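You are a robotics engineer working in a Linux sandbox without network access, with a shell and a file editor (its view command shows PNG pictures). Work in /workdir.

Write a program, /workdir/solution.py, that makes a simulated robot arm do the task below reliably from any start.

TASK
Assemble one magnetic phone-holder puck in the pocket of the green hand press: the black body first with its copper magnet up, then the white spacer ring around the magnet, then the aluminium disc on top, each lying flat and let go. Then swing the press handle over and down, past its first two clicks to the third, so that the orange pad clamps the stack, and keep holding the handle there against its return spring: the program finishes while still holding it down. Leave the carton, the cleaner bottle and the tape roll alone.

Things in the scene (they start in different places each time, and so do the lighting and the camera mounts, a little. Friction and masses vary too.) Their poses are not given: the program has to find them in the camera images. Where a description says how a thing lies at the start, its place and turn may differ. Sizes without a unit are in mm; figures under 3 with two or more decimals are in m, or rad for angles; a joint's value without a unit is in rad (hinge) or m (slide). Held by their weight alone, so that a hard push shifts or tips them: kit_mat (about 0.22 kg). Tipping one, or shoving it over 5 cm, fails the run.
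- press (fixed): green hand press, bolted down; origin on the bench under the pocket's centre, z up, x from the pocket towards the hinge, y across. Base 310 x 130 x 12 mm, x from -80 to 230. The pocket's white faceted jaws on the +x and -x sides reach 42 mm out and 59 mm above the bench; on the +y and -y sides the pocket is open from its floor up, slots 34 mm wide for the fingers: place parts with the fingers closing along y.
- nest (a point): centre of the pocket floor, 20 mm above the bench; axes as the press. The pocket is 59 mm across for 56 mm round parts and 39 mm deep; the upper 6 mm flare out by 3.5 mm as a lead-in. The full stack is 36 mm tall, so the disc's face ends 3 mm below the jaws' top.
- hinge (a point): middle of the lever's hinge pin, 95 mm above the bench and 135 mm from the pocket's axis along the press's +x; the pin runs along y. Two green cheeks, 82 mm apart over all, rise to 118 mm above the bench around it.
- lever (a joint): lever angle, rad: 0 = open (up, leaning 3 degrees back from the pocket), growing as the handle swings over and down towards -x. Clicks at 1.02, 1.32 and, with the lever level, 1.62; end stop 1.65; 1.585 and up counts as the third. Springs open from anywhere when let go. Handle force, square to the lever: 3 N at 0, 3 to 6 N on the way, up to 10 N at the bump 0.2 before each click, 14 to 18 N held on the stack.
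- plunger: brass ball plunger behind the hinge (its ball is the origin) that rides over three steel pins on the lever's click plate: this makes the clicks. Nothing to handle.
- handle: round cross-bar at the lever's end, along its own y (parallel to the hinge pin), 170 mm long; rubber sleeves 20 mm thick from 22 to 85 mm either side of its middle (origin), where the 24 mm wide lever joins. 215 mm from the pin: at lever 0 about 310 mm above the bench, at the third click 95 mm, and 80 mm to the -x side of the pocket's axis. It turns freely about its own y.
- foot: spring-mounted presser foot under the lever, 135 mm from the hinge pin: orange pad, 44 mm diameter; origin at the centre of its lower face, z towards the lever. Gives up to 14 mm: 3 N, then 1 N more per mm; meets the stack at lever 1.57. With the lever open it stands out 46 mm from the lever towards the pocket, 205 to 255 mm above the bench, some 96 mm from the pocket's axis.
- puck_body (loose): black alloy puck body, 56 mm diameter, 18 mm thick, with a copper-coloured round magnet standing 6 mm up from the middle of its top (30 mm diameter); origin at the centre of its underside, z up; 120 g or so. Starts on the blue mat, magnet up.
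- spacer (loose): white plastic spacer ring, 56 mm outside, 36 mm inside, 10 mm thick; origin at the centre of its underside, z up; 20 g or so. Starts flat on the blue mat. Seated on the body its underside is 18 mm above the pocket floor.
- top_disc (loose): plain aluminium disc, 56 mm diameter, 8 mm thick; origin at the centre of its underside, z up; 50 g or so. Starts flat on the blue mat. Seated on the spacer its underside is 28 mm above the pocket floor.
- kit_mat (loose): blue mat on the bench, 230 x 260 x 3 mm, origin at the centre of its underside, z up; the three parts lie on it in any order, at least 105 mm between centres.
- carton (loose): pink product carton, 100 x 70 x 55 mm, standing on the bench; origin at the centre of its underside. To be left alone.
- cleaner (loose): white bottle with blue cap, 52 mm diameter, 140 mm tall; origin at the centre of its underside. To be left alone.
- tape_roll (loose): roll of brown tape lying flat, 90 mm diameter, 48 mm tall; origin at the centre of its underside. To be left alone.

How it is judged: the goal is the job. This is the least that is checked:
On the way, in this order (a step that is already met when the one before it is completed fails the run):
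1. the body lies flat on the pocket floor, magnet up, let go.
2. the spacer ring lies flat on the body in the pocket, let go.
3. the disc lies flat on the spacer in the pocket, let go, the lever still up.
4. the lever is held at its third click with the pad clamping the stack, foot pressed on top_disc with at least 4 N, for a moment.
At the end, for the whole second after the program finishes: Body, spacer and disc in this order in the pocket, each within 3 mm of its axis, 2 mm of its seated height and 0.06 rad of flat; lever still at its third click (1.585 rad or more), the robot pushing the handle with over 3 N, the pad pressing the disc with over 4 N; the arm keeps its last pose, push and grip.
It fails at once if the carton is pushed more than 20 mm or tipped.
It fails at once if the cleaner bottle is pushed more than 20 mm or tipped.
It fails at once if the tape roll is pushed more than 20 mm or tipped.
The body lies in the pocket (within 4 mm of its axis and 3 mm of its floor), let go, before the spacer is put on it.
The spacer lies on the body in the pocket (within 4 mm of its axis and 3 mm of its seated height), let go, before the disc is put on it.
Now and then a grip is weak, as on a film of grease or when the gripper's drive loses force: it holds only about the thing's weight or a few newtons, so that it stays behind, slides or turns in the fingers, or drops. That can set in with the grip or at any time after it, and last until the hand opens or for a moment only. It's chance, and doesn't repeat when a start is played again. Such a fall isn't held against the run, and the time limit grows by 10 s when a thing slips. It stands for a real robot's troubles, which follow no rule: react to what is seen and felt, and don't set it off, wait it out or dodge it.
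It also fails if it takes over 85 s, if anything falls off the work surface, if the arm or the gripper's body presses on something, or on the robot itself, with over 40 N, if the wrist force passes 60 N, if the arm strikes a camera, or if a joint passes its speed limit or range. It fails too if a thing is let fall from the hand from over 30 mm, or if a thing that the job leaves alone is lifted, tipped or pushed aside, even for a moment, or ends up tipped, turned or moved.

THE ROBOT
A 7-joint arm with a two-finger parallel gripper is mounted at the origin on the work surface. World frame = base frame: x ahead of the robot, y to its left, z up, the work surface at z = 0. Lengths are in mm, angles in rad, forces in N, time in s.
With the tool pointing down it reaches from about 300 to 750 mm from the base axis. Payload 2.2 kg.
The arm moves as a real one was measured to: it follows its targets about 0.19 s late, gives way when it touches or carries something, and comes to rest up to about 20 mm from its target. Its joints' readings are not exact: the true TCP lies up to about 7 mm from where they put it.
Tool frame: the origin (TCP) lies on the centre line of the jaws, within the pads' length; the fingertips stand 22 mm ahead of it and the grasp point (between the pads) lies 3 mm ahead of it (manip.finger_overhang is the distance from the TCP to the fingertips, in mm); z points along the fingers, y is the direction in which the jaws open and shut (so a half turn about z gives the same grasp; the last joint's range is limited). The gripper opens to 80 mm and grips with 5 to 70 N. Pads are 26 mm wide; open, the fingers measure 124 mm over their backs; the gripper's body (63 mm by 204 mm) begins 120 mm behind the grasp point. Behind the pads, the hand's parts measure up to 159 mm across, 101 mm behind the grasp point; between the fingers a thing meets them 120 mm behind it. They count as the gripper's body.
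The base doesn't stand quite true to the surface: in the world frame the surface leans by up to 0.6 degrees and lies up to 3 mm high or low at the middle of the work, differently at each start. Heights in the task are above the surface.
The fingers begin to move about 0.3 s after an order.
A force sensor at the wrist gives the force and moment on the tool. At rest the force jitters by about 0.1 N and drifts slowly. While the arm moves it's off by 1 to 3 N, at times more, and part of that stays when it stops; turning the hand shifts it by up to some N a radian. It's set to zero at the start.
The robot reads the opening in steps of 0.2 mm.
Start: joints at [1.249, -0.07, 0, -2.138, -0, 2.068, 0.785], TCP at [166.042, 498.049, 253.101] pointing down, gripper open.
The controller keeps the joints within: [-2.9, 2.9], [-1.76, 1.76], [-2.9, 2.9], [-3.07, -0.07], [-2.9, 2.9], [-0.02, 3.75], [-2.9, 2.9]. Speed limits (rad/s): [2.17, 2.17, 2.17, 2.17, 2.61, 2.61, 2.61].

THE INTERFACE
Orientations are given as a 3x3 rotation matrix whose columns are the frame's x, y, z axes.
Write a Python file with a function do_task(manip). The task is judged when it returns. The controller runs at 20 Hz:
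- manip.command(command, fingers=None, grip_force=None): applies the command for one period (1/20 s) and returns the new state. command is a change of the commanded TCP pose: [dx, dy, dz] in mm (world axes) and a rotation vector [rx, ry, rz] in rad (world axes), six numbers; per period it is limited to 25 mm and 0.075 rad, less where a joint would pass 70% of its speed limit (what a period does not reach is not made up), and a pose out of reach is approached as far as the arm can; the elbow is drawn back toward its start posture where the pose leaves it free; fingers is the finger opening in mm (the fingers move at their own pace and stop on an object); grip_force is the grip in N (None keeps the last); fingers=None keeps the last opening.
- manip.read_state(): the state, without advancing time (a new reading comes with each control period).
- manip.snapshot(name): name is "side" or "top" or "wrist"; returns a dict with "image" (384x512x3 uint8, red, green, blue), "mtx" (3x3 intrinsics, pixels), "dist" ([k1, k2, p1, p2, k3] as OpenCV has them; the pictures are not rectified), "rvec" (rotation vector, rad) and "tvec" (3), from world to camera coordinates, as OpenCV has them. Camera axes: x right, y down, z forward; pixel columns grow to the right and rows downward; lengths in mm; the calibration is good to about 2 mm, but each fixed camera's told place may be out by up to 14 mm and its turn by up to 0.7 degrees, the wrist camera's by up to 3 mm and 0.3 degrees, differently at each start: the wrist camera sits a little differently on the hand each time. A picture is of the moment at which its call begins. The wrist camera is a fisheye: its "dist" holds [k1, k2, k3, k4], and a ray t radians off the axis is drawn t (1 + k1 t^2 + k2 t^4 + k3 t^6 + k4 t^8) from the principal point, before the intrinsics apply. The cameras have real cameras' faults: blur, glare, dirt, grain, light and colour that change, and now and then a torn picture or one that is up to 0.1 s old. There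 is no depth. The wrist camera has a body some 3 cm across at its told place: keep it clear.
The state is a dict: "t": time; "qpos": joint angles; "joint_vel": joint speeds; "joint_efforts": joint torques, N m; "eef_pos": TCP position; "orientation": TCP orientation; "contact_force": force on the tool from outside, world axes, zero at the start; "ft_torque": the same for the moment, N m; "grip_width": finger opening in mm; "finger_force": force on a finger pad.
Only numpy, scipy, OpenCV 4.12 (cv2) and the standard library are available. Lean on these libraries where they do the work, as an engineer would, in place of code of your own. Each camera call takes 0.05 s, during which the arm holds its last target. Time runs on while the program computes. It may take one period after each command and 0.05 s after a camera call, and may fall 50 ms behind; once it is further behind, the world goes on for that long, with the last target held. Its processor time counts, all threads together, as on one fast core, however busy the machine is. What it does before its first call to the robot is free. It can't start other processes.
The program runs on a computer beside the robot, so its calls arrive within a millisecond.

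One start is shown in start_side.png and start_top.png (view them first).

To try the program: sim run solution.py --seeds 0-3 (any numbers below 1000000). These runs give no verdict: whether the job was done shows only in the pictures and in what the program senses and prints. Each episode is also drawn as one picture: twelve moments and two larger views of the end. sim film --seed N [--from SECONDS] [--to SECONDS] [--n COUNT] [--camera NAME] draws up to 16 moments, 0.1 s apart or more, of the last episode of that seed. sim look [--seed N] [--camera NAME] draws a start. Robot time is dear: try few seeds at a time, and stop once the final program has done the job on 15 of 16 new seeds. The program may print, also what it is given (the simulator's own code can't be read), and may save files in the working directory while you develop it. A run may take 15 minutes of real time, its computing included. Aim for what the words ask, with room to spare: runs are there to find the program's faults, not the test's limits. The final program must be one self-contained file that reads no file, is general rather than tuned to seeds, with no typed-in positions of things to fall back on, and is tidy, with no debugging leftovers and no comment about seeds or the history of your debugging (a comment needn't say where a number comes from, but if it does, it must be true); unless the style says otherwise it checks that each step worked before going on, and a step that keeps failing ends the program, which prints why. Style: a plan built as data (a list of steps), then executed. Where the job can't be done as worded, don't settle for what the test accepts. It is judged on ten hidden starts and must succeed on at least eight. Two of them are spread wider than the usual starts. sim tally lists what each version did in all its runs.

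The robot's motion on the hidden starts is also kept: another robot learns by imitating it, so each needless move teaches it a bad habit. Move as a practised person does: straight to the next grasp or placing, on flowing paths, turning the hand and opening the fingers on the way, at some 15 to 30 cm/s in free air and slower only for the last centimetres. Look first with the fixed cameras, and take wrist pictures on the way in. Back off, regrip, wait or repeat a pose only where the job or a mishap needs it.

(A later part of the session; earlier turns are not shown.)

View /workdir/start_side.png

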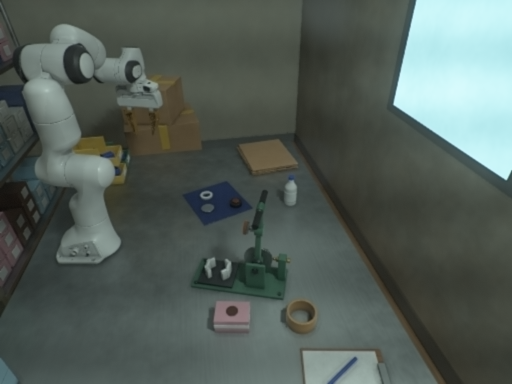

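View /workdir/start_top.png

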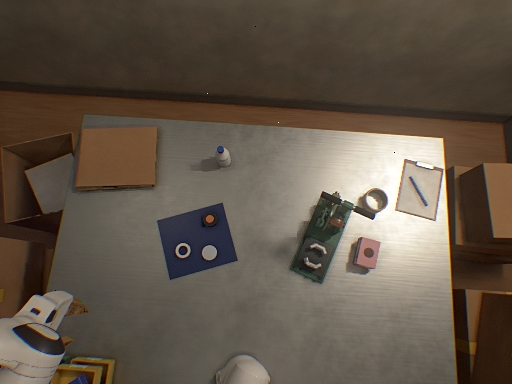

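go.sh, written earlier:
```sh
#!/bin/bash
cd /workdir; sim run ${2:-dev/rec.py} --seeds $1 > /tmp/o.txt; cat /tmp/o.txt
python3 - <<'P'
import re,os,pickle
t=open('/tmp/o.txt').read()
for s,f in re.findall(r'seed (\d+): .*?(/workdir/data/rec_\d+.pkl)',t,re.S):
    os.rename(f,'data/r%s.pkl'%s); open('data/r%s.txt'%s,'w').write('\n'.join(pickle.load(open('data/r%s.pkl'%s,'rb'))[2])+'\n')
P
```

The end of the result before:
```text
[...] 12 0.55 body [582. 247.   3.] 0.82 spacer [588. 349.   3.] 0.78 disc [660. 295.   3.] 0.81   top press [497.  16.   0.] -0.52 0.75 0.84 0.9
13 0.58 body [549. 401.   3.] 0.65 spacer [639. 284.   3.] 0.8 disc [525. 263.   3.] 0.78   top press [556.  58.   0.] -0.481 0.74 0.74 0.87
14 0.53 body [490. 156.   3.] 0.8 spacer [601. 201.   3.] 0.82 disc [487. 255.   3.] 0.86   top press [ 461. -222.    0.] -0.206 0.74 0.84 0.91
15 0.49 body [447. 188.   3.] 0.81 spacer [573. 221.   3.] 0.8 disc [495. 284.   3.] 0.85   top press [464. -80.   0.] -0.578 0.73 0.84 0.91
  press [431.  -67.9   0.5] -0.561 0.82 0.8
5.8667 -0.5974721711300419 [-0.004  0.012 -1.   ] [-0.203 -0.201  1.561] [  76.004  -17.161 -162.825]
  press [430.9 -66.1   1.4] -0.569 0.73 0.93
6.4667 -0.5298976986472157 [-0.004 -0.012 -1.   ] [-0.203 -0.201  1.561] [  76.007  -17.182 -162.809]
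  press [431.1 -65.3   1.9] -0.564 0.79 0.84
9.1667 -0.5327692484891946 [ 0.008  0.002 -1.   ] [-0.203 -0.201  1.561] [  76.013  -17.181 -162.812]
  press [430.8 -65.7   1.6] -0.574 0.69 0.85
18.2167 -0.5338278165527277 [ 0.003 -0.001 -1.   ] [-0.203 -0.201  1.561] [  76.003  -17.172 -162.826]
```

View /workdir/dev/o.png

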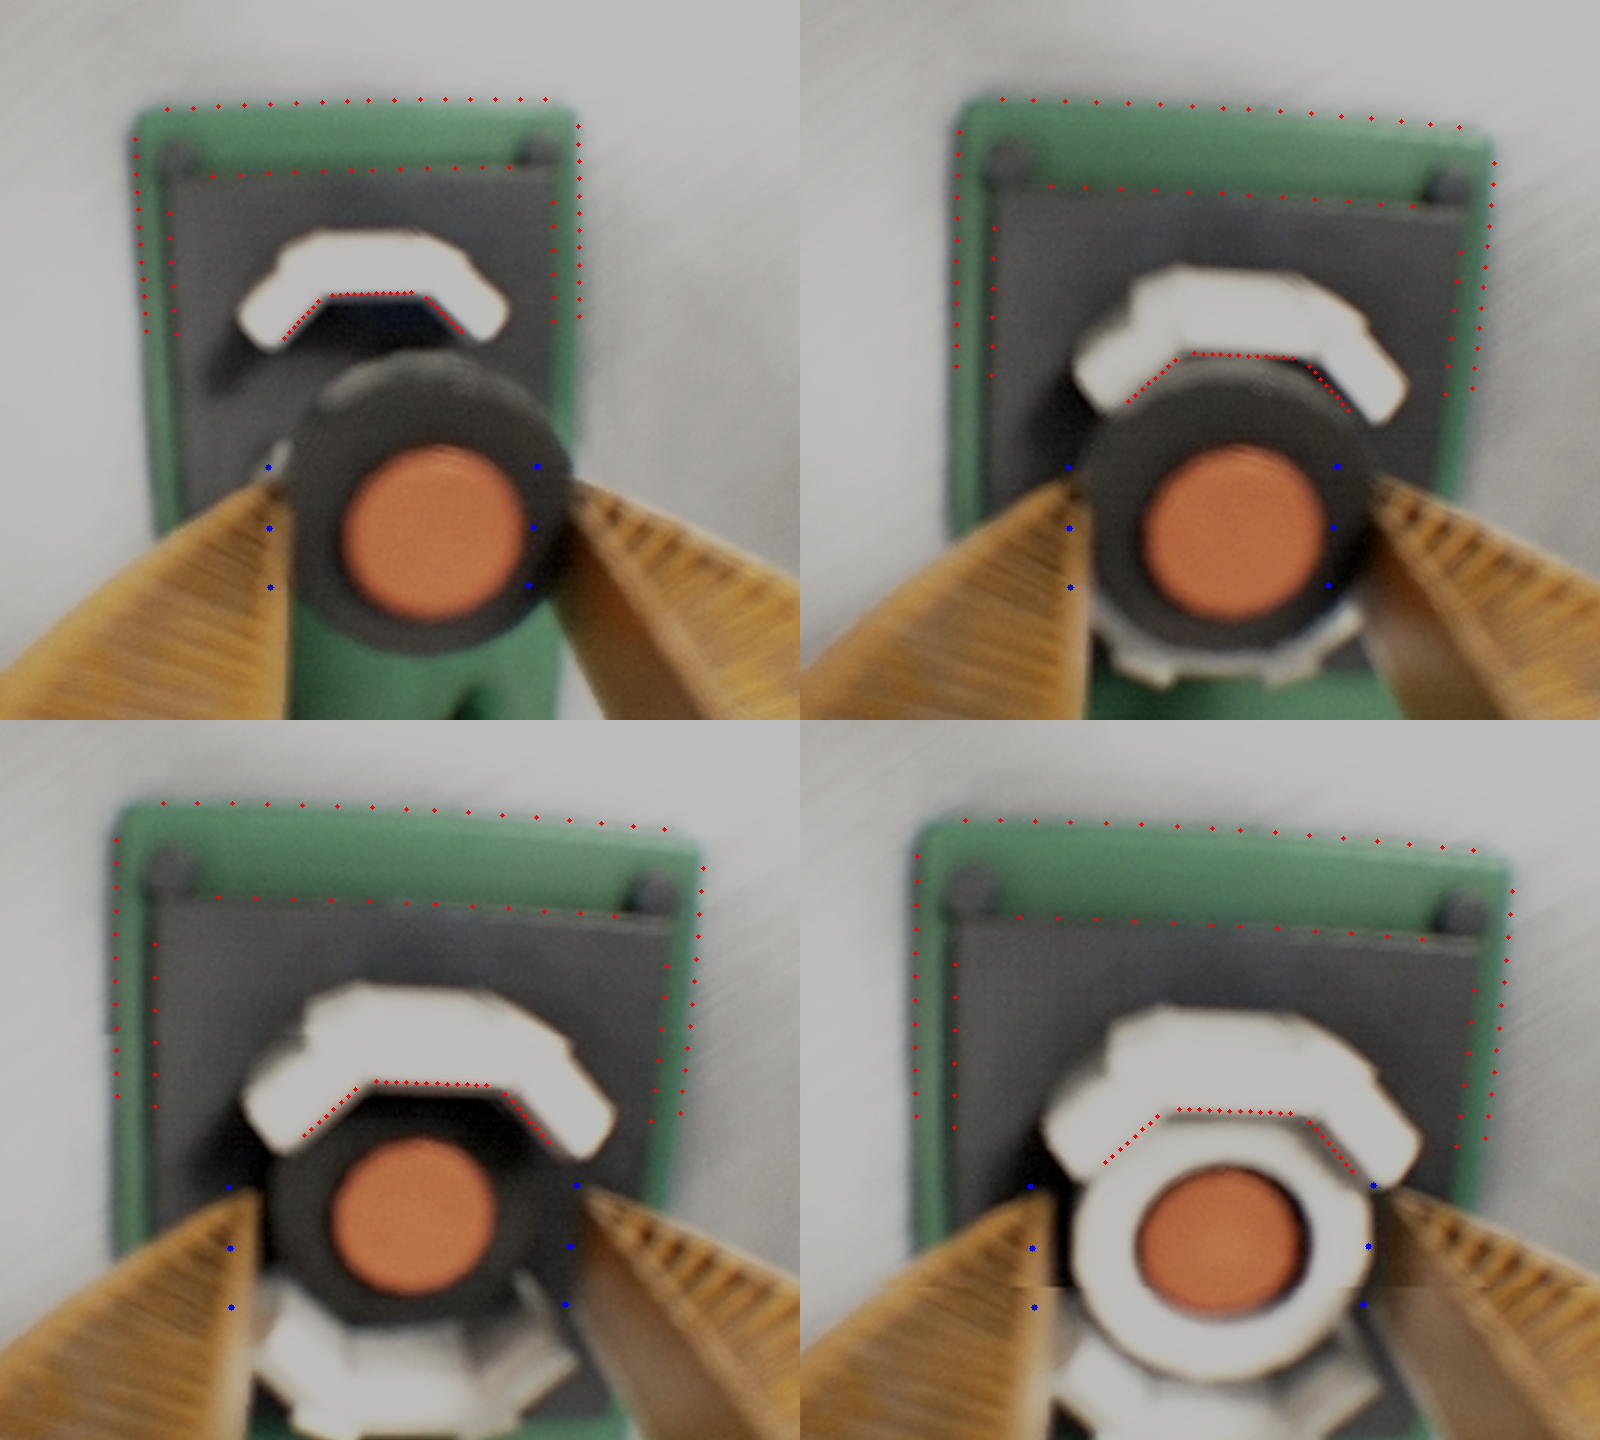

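```bash
cd /workdir; dev/go.sh 0-1; cat data/r1.txt; python3 dev/show.py 1
```

View /workdir/dev/o.png

```text
seed 0: ran (5.56 s, 0.31 s of it while the program computed)
  peaks (forces smoothed over 0.04 s; joint_speed as a share of its limit): {'wrist_N': 8.95, 'joint_speed': 0.61}
  printed:
    3.81 touch body True [-0.7  2.8 -0.2] [543.9 229.4  10.2]
    Traceback (most recent call last):
      File "/workdir/dev/rec.py", line 20, in do_task
        try: solution.do_task(t)
             ~~~~~~~~~~~~~~~~^^^
      File "/workdir/solution.py", line 643, in do_task
        job.pick(part)
        ~~~~~~~~^^^^^^
      File "/workdir/solution.py", line 555, in pick
        raise Mishap("missed")
    solution.Mishap: missed
    
    /workdir/data/rec_1799226427086.pkl
seed 1: ran (6.07 s, 0.42 s of it while the program computed)
  peaks (forces smoothed over 0.04 s; joint_speed as a share of its limit): {'wrist_N': 6.41, 'joint_speed': 0.59}
  printed:
    4.10 touch body True [-1.4  0.9  0.8] [501.3 213.8   5.3]
    Traceback (most recent call last):
      File "/workdir/dev/rec.py", line 20, in do_task
        try: solution.do_task(t)
             ~~~~~~~~~~~~~~~~^^^
      File "/workdir/solution.py", line 643, in do_task
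        job.pick(part)
        ~~~~~~~~^^^^^^
      File "/workdir/solution.py", line 555, in pick
        raise Mishap("missed")
    solution.Mishap: missed
    
    /workdir/data/rec_1799226427260.pkl
seed 0 drawn, picture: /workdir/pics/film_21_0.png
seed 1 drawn, picture: /workdir/pics/film_21_1.png
2 run
0.00   top body [486. 233.   3.] 0.86
0.00   top spacer [621. 224.   3.] 0.84
0.00   top disc [588. 344.   3.] 0.92
0.00   top press [500. -72.  -0.] -0.165 0.76 0.89 0.96
2.55   part body [517.8 208.5  -9.5] 0.7 0.89
2.75   part body [507.7 210.5   0.9] 0.78 0.81
2.95   part body [501.3 213.8   7.1] 0.82 0.87
3.15   part body [501.3 214.2   5.3] 0.7 0.83
4.10 touch body True [-1.4  0.9  0.8] [501.3 213.8   5.3]
```

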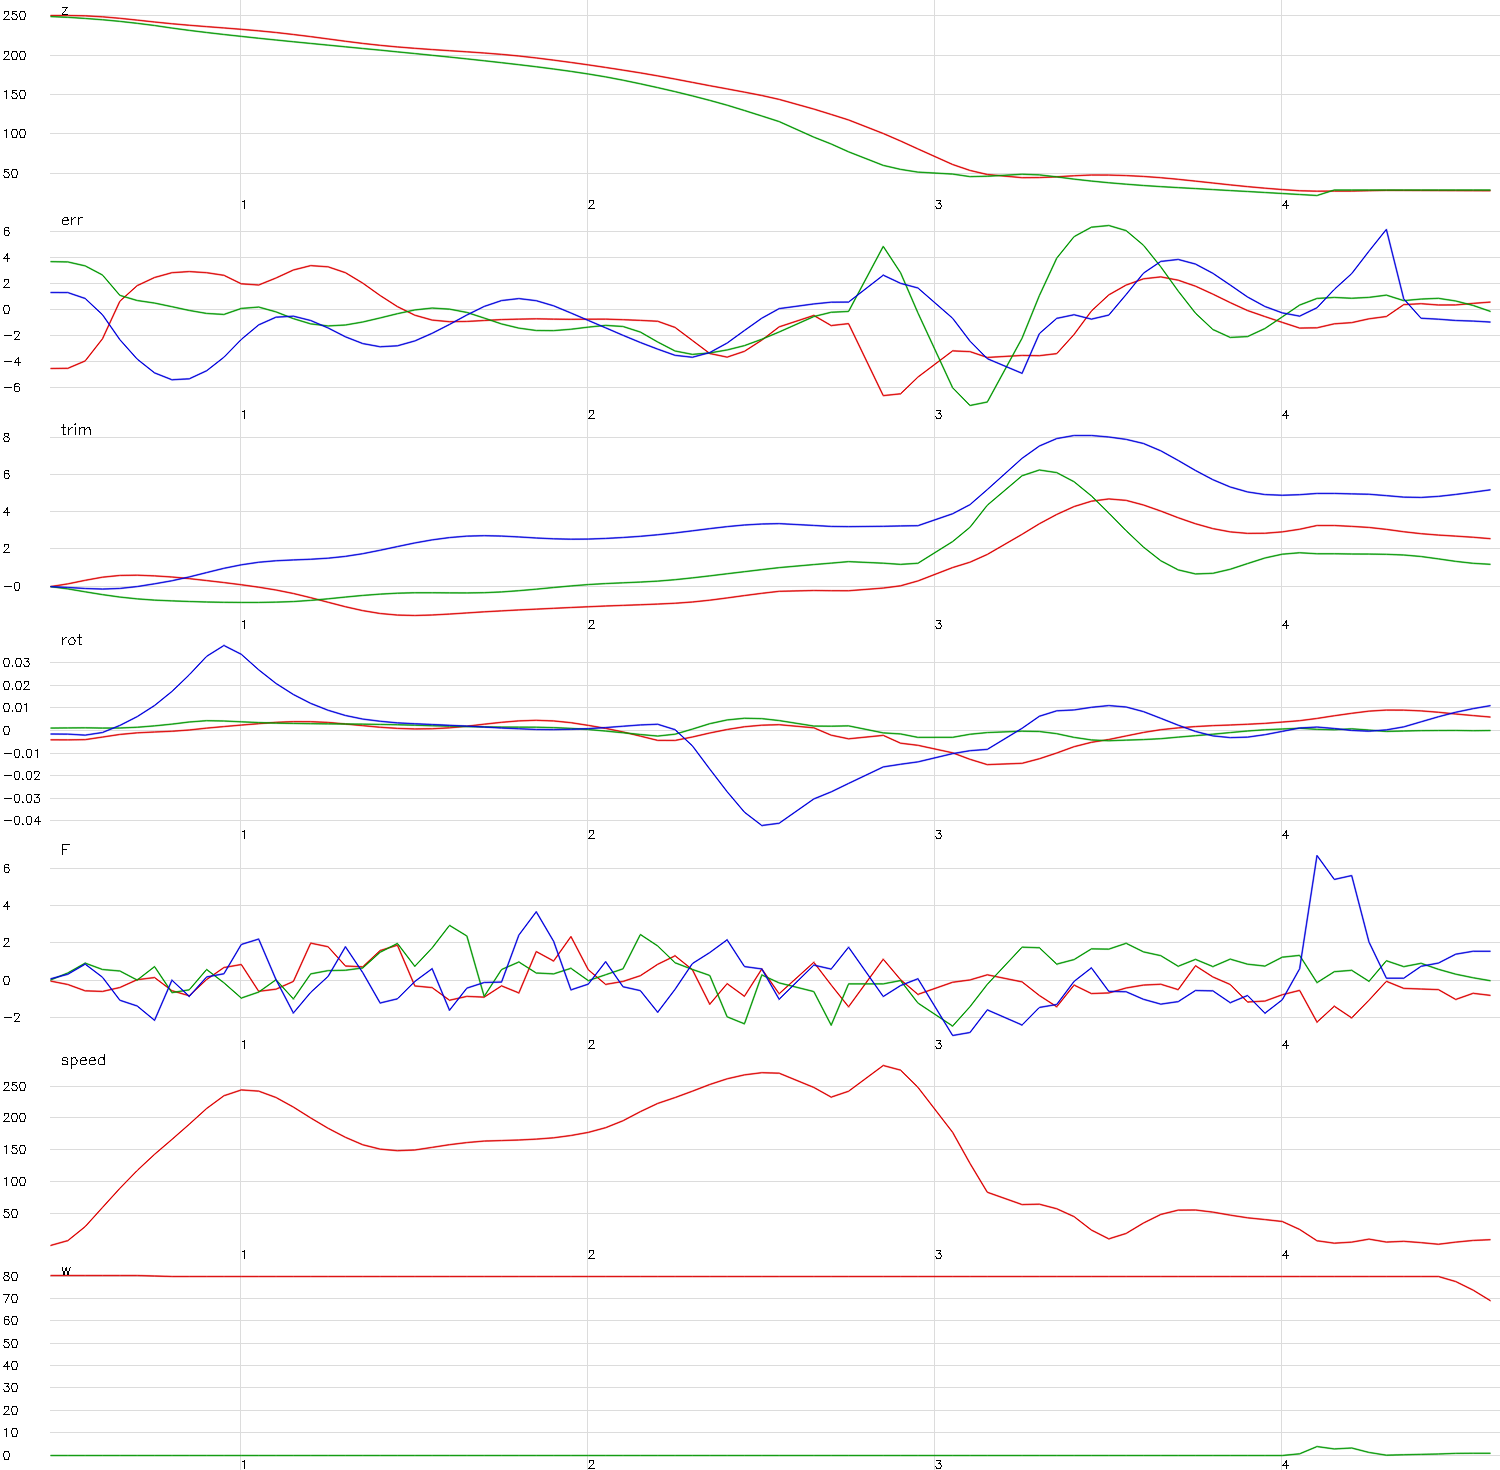

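```bash
cd /workdir; cat > dev/ed.py <<'E'
s=open('/workdir/solution.py').read()
def rep(a,b):
    global s
    assert s.count(a)==1,(a,s.count(a)); s=s.replace(a,b)
def between(a,b,new):
    global s
    i=s.index(a); j=s.index(b,i) if b else len(s); s=s[:i]+new+s[j:]
def save(): open('/workdir/solution.py','w').write(s)
E
PYTHONPATH=dev python3 - <<'E'
from ed import *
between("        self.hold(0.4)\n        widths","    def release",'''        self.hold(0.4)
        before = np.inf
        while before - self.width > 0.9:
            before = self.width
            self.step(self.aim)

''')
rep("points = [tips + 130 * UP, tips + 10 * UP, tips - 16 * UP]","points = [tips + 130 * UP, tips + 20 * UP, tips - 25 * UP]")
rep("route = Route(arm, points, self.placing_yaw, creep=16 + 6)","route = Route(arm, points, self.placing_yaw, creep=25)")
between("            if aside < 90 and height","        print(\"touch\"",'''            if aside < (70 if self.registered else 150) and height > 25 and tick % 3 == 0:
                by_size = not self.registered and height < 100 and aside < 30
                seen = sight_part(arm.look(), part, np.r_[spot[:2], start[2]], 45 if len(sightings) < 3 else 15,
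                                  8.0 if by_size else 0.01)
                if seen is not None:
                    sightings.append(seen)
                    self.spots[part.name] = np.median(sightings, axis=0)
                    route.shift[:2] = (self.spots[part.name] - start)[:2]
            lined_up = len(sightings) > 1 and aside < 6
            clearance = arm.aim[2] - FINGER_TIP - spot[2]
            route.limit = CREEP + EASING * max(clearance - 6, 0)
            if not lined_up and height > part.height + 4:
                route.limit = min(route.limit, max(4.0, 2.5 * EASING * (clearance - part.height - 6)))
            route.limit += 3 * max(aside - 20, 0)
''')
rep("np.exp(-12 * dt)","np.exp(-10 * dt)")
save()
E
dev/go.sh 0-1; cat data/r1.txt; python3 dev/show.py 1
```

View /workdir/dev/o.png

```text
seed 0: ran (17.16 s, 0.16 s of it while the program computed)
  peaks (forces smoothed over 0.04 s; joint_speed as a share of its limit): {'wrist_N': 19.5, 'joint_speed': 0.61}
  printed:
    3.51 touch body True [-0.1  0.8  2.7] [543.6 229.    7.2]
    4.26 held [ 1.4  3.3 22.6] 53.11 30.39021529024467
    8.31 seat body True [1.  0.7 3.1] [431.12 -66.5    1.22  -0.57]
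    8.86 touch spacer True [   8.8 -446.6   15.2] [423.6 379.    9.9]
    9.61 held [-4.2  5.  23.2] 53.11 30.000053197145462
    13.81 seat spacer True [  3.1   1.8 -14.3] [430.98 -66.57   1.27  -0.57]
    14.41 touch disc True [ -11.6 -304.    15.1] [438.6 235.    9.9]
    15.16 held [-9.7  4.9 25. ] 53.11 29.99460205435753
    Traceback (most recent call last):
      File "/workdir/dev/rec.py", line 20, in do_task
        try: solution.do_task(t)
             ~~~~~~~~~~~~~~~~^^^
      File "/workdir/solution.py", line 650, in do_task
        job.place(part)
        ~~~~~~~~~^^^^^^
      File "/workdir/solution.py", line 582, in place
        raise Mishap("dropped")
    solution.Mishap: dropped
    
    /workdir/data/rec_1799226521697.pkl
seed 1: ran (17.21 s, 0.31 s of it while the program computed)
  peaks (forces smoothed over 0.04 s; joint_speed as a share of its limit): {'wrist_N': 18.79, 'joint_speed': 0.6}
  printed:
    3.90 touch body True [-1.6  3.5 -0.2] [501.5 213.6   6.1]
    4.65 held [-2.5  0.5 22.7] 53.11 30.433225105516613
    8.60 seat body True [1.9 0.1 2.7] [ 5.1773e+02 -9.3090e+01  1.1000e-01 -1.5000e-01]
    9.20 touch spacer True [-118.6 -293.2   17.5] [636.5 204.6   6. ]
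    9.95 held [-8.6  2.7 22.6] 51.98 29.997193068265915
    14.45 seat spacer True [  4.8   2.6 -14.8] [ 5.176e+02 -9.328e+01  1.000e-02 -1.500e-01]
    15.05 touch disc True [ -90.7 -418.1   17.2] [603.5 324.6   6. ]
    Traceback (most recent call last):
      File "/workdir/dev/rec.py", line 20, in do_task
        try: solution.do_task(t)
             ~~~~~~~~~~~~~~~~^^^
      File "/workdir/solution.py", line 649, in do_task
        job.pick(part)
        ~~~~~~~~^^^^^^
      File "/workdir/solution.py", line 563, in pick
        self.held_at = arm.state["orientation"].T @ (seen - arm.position)
                                                     ~~~~~^~~~~~~~~~~~~~
    TypeError: unsupported operand type(s) for -: 'NoneType' and 'float'
    
    /workdir/data/rec_1799226507390.pkl
seed 0 drawn, picture: /workdir/pics/film_23_0.png
seed 1 drawn, picture: /workdir/pics/film_23_1.png
2 run
0.00   top body [486. 233.   3.] 0.86
0.00   top spacer [621. 224.   3.] 0.84
0.00   top disc [588. 344.   3.] 0.92
0.00   top press [500. -72.  -0.] -0.165 0.76 0.89 0.96
2.25   part body [506.4 213.4   3. ] 0.84 0.93
2.45   part body [505.5 213.9   3. ] 0.66 0.72
2.65   part body [503.9 213.8   3. ] 0.8 0.89
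2.85   part body [501.5 213.6   6.1] 0.88 0.85
3.05   part body [500.3 213.6   9.8] 0.77 0.87
3.90 touch body True [-1.6  3.5 -0.2] [501.5 213.6   6.1]
4.65   part body [503.1 217.6   6. ] 0.65 0.76
4.65 held [-2.5  0.5 22.7] 53.11 30.433225105516613
6.25   press [518.6 -94.    1. ] -0.145 0.76 0.96
6.25   at [ -9.4  34.7 115.9] [0.1 0.  0.5]
6.35   at [-12.3  16.8 116.3] [-0.1 -1.  -0.3]
6.40   at [-12.4  10.3 114.6] [-0.4 -1.  -0.6]
6.45   press [517.8 -95.    1.8] -0.156 0.74 0.86
6.45   at [-11.7   6.4 112. ] [-0.2 -0.7 -0.1]
6.55   at [ -8.6   3.  102.5] [ 0.1 -0.6 -0.1]
6.60   at [-7.5  2.3 96.9] [ 0.   0.  -0.5]
6.65   press [517.7 -93.5   0. ] -0.15 0.73 0.89
6.65   at [-6.2  2.3 91.1] [ 0.2 -0.4 -0.9]
6.75   at [-3.7  2.4 80.2] [ 0.5 -0.2 -0.3]
6.80   at [-3.3  2.5 75.6] [ 0.4  0.7 -1.1]
6.85   press [ 5.177e+02 -9.310e+01  1.000e-01] -0.15 0.71 0.89
6.85   at [-2.7  2.5 71.9] [-0.1  0.9 -1.6]
6.95   at [-1.9  1.5 67.7] [-0.1  0.4 -0.5]
7.00   at [-1.6  0.9 66.8] [-0.1  0.   0. ]
7.05   press [ 5.177e+02 -9.300e+01  5.000e-01] -0.149 0.71 0.89
7.05   at [-1.3  0.3 66.4] [ 0.2 -0.   0. ]
7.15   at [-0.5 -0.6 66.5] [ 0.1 -0.   0.3]
7.20   at [-0.2 -0.6 66.4] [-0.3 -0.1  0.5]
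7.25   press [ 5.177e+02 -9.290e+01  1.000e-01] -0.149 0.73 0.88
7.25   at [ 0.3 -0.4 65.7] [-0.2 -0.4  0.7]
7.35   at [ 1.5  0.2 62.4] [-0.4 -0.6  0.9]
7.40   at [ 1.7  0.6 59.8] [-0.4 -0.7  0.9]
7.45   at [ 2.   0.9 56.8] [ 0.1 -0.4  1.2]
7.50   at [ 1.9  1.1 53.4] [-0.9 -0.2  3.5]
7.55   at [ 1.8  1.  50.2] [-1.4 -0.5  3. ]
7.60   at [ 1.8  0.8 46.9] [-0.4 -0.3  0.4]
7.65   at [ 1.8  0.4 43.7] [-0.2 -0.4  0.3]
7.70   at [ 1.7  0.1 40.8] [-0.2 -0.6  0.5]
7.75   at [ 1.5 -0.1 38.2] [-0.3 -0.6  0.9]
7.80   at [ 1.5 -0.1 35.9] [-0.4 -0.5  1.2]
7.85   at [ 1.4 -0.1 33.9] [-0.5  0.1  0.7]
7.90   at [ 1.5 -0.  32.2] [-0.3  0.1  0.3]
7.95   at [ 1.5  0.1 30.7] [ 0.4 -0.1  0.6]
8.00   at [ 1.5  0.1 29.3] [ 0.4 -0.1  0.8]
8.05   at [ 1.4  0.1 28.1] [-0.1  0.1  0.5]
8.10   at [ 1.3  0.1 26.8] [-0.2  0.2  0.5]
8.15   at [ 1.1  0.1 25.5] [ 0.1 -0.2  0.8]
8.20   at [ 0.9  0.  24.3] [0.4 0.1 1.5]
8.25   at [ 1.2  0.  23.5] [-0.3  0.2  3.3]
8.30   at [ 1.3  0.1 23.3] [-1.  -0.   4.9]
8.35   at [ 1.4  0.1 23.3] [-1.  -0.   5.5]
8.40   at [ 1.6  0.1 23.2] [-0.8 -0.2  6. ]
8.45   at [ 1.7  0.1 23. ] [-1.  -0.1  7.4]
8.50   at [ 1.9  0.1 22.8] [-2.1  0.  10.3]
8.55   at [ 1.9  0.1 22.8] [-3.3  0.2 13.5]
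8.60 seat body True [1.9 0.1 2.7] [ 5.1773e+02 -9.3090e+01  1.1000e-01 -1.5000e-01]
9.10   part body [520.5 -92.7  20.1] 0.48 0.78
9.20 touch spacer True [-118.6 -293.2   17.5] [636.5 204.6   6. ]
9.95   part spacer [524.7 -89.2  23.5] 0.56 0.8
9.95 held [-8.6  2.7 22.6] 51.98 29.997193068265915
10.05   at [ 6.5  5.5 23.5] [ 0.1 -1.   0.2]
10.10   at [ 6.5  5.4 23.6] [ 0.2 -1.5 -0.1]
10.15   at [ 6.6  5.4 23.8] [-0.1 -1.5  0. ]
10.20   at [ 6.6  5.4 24.3] [-0.5 -1.6  0.2]
10.25   at [ 6.6  5.3 25.1] [-0.6 -1.7 -0. ]
10.30   at [ 6.6  5.3 26.3] [-0.5 -2.2 -0.3]
10.35   at [ 6.6  5.3 28. ] [-0.6 -2.4 -0.4]
10.40   at [ 6.6  5.2 30.1] [-1.1 -2.2 -0.7]
10.45   at [ 6.6  5.2 32.8] [-1.4 -2.1 -0.3]
10.50   at [ 6.6  5.1 35.9] [-1.4 -2.2 -0.3]
10.55   at [ 6.7  5.1 39.4] [-1.7 -2.7 -1.2]
10.60   at [ 6.7  5.1 42.9] [-1.7 -2.7 -1.1]
10.65   at [ 6.8  5.1 46.4] [-1.6 -2.5 -0.7]
10.70   at [ 6.9  5.1 49.6] [-2.4 -2.7 -0.2]
10.75   at [ 6.9  5.1 52.5] [-2.5 -2.5 -0.1]
10.80   at [ 7.   5.2 55. ] [-2.7 -1.9 -0.5]
10.85   at [ 7.1  5.3 57.1] [-2.9 -1.3  0. ]
10.90   at [ 8.5  6.1 59.5] [-1.9 -1.   1. ]
10.95   at [ 9.8  7.1 62. ] [-1.  -0.8  1.6]
11.00   at [11.3  8.2 64.7] [-0.4 -0.8  1.1]
11.05   at [12.9  9.5 67.4] [1.6 0.5 0.5]
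11.10   press [518.  -93.1   0. ] -0.151 0.76 0.86
11.10   at [13.9 10.4 69.8] [1.  1.  0.3]
11.20   at [14.1 10.7 73.7] [0.8 0.9 0. ]
11.25   at [14.  10.1 75.4] [ 0.5  0.5 -0.1]
11.30   press [ 5.178e+02 -9.330e+01  3.000e-01] -0.149 0.77 0.89
11.30   at [13.5  9.1 77.1] [ 0.3  0.3 -0.5]
11.40   at [12.1  6.9 81.7] [ 0.2 -0.  -1.1]
11.45   at [11.6  5.9 84.6] [ 0.4 -0.6 -1.2]
11.50   press [517.7 -93.6   1.8] -0.147 0.75 0.86
11.50   at [10.9  5.1 87.9] [ 0.1 -0.7 -0.9]
11.60   at [ 8.9  3.7 97.1] [-0.7 -0.3 -0.4]
11.65   at [  8.1   3.3 102.6] [-0.7 -0.4  0.2]
11.70   press [517.5 -93.9   3.8] -0.149 0.72 0.87
11.70   at [  7.3   2.9 108. ] [-0.3 -0.4  0.3]
11.80   at [  6.5   2.4 116.6] [0.2 0.4 0.8]
11.85   at [  5.8   2.  118.5] [0.4 0.4 2.7]
11.90   press [ 5.176e+02 -9.410e+01  3.000e-01] -0.151 0.75 0.92
11.90   at [  4.1   1.4 117.7] [0.1 0.3 3.1]
12.00   at [ -0.7  -0.2 108.8] [ 0.6 -0.2  1.5]
12.05   at [ -3.1  -1.1 102.7] [ 0.9 -0.5 -0.2]
12.10   press [ 5.177e+02 -9.350e+01  1.000e-01] -0.148 0.73 0.89
12.10   at [-4.7 -1.8 96.5] [ 0.5  0.4 -0.8]
12.20   at [-5.4 -2.3 84.2] [-0.1  0.5 -0.7]
12.25   at [-5.2 -2.1 79.1] [-0.8  0.1 -0.2]
12.30   press [ 5.176e+02 -9.360e+01  4.000e-01] -0.159 0.68 0.96
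12.30   at [-4.8 -1.6 75. ] [-0.2 -0.1 -0.2]
12.40   at [-3.9 -0.2 69.1] [ 0.  -0.4  0. ]
12.45   at [-3.7  0.4 67.5] [-0.3 -0.1  0. ]
12.50   press [517.6 -93.3  -0. ] -0.156 0.68 0.93
12.50   at [-3.4  0.8 66.6] [-0.3  0.   0.2]
12.60   at [-2.8  0.6 66.2] [-0.2  0.   0.3]
12.65   at [-2.5  0.3 66.3] [0.  0.  0.3]
12.70   press [ 5.176e+02 -9.320e+01 -1.000e-01] -0.154 0.69 0.95
12.70   at [-2.2 -0.2 66.3] [-0.1 -0.   0.6]
12.80   at [-1.6 -1.1 65.9] [-0.2 -0.1  0.3]
12.85   at [-1.5 -1.3 65.4] [-0.  -0.2 -0.1]
12.90   press [517.6 -92.9   0. ] -0.151 0.64 0.96
12.90   at [-1.3 -1.2 64.6] [ 0.4 -0.1 -0. ]
13.00   at [-0.9 -0.6 62.2] [ 0.2 -0.6  2. ]
13.05   at [-0.2 -0.4 61.5] [-0.8 -0.7  5. ]
13.10   at [ 0.5 -0.2 61.5] [-0.9 -0.1  5.9]
13.15   at [ 1.1 -0.1 61.4] [-0.9  0.   6.2]
13.20   at [ 1.7 -0.  61.1] [-1.1 -0.1  7.5]
13.25   at [ 2.4  0.  60.7] [-0.4  0.4  8.6]
13.30   at [ 3.7  0.8 59.3] [1.4 1.3 6. ]
13.35   at [ 4.9  2.1 56.3] [2.3 0.8 4.4]
13.40   at [ 4.9  2.6 52.3] [ 2.2 -0.2  3.1]
13.45   at [ 5.   2.5 47.6] [ 2.2 -0.4  0.5]
13.50   at [ 5.   2.5 42.8] [2.6 0.4 0.4]
13.55   at [ 5.   2.6 38.6] [3.3 1.3 0.3]
13.60   at [ 5.   2.6 35.3] [ 3.9  1.  -0.1]
13.65   at [ 5.   2.7 33.5] [ 4.5  0.9 -0.6]
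13.70   at [ 4.9  2.6 32.9] [ 4.8  1.3 -0.5]
13.75   at [ 5.   2.6 32.9] [ 4.3  1.7 -0.1]
13.80   at [ 5.   2.6 32.9] [3.8 2.  0.2]
13.85   at [ 5.   2.6 32.9] [3.7 2.1 0.1]
13.90   at [ 5.   2.6 32.9] [3.7 2.2 0.2]
13.95   at [ 5.   2.6 32.9] [3.7 2.3 0.2]
14.00   at [ 5.   2.6 32.9] [3.8 2.3 0.2]
14.05   at [ 5.   2.6 32.9] [4.  2.4 0.4]
14.10   at [ 4.8  2.5 32.7] [4.5 2.5 0.7]
14.15   at [ 4.8  2.5 32.4] [5.3 2.4 1. ]
14.20   at [ 4.8  2.6 31.8] [5.7 2.4 1.3]
14.25   at [ 4.8  2.5 30.8] [5.6 2.3 1.7]
14.30   at [ 4.8  2.6 29.3] [5.4 2.3 1.6]
14.35   at [ 4.8  2.6 27.5] [5.3 2.4 1.3]
14.40   at [ 4.7  2.6 25.4] [5.3 2.5 1.5]
14.45 seat spacer True [  4.8   2.6 -14.8] [ 5.176e+02 -9.328e+01  1.000e-02 -1.500e-01]
14.95   part spacer [509.2 -93.7  38. ] 0.3 0.7
15.05 touch disc True [ -90.7 -418.1   17.2] [603.5 324.6   6. ]
15.80   part disc [523.4 -90.5  23.2] 0.39 0.82
```

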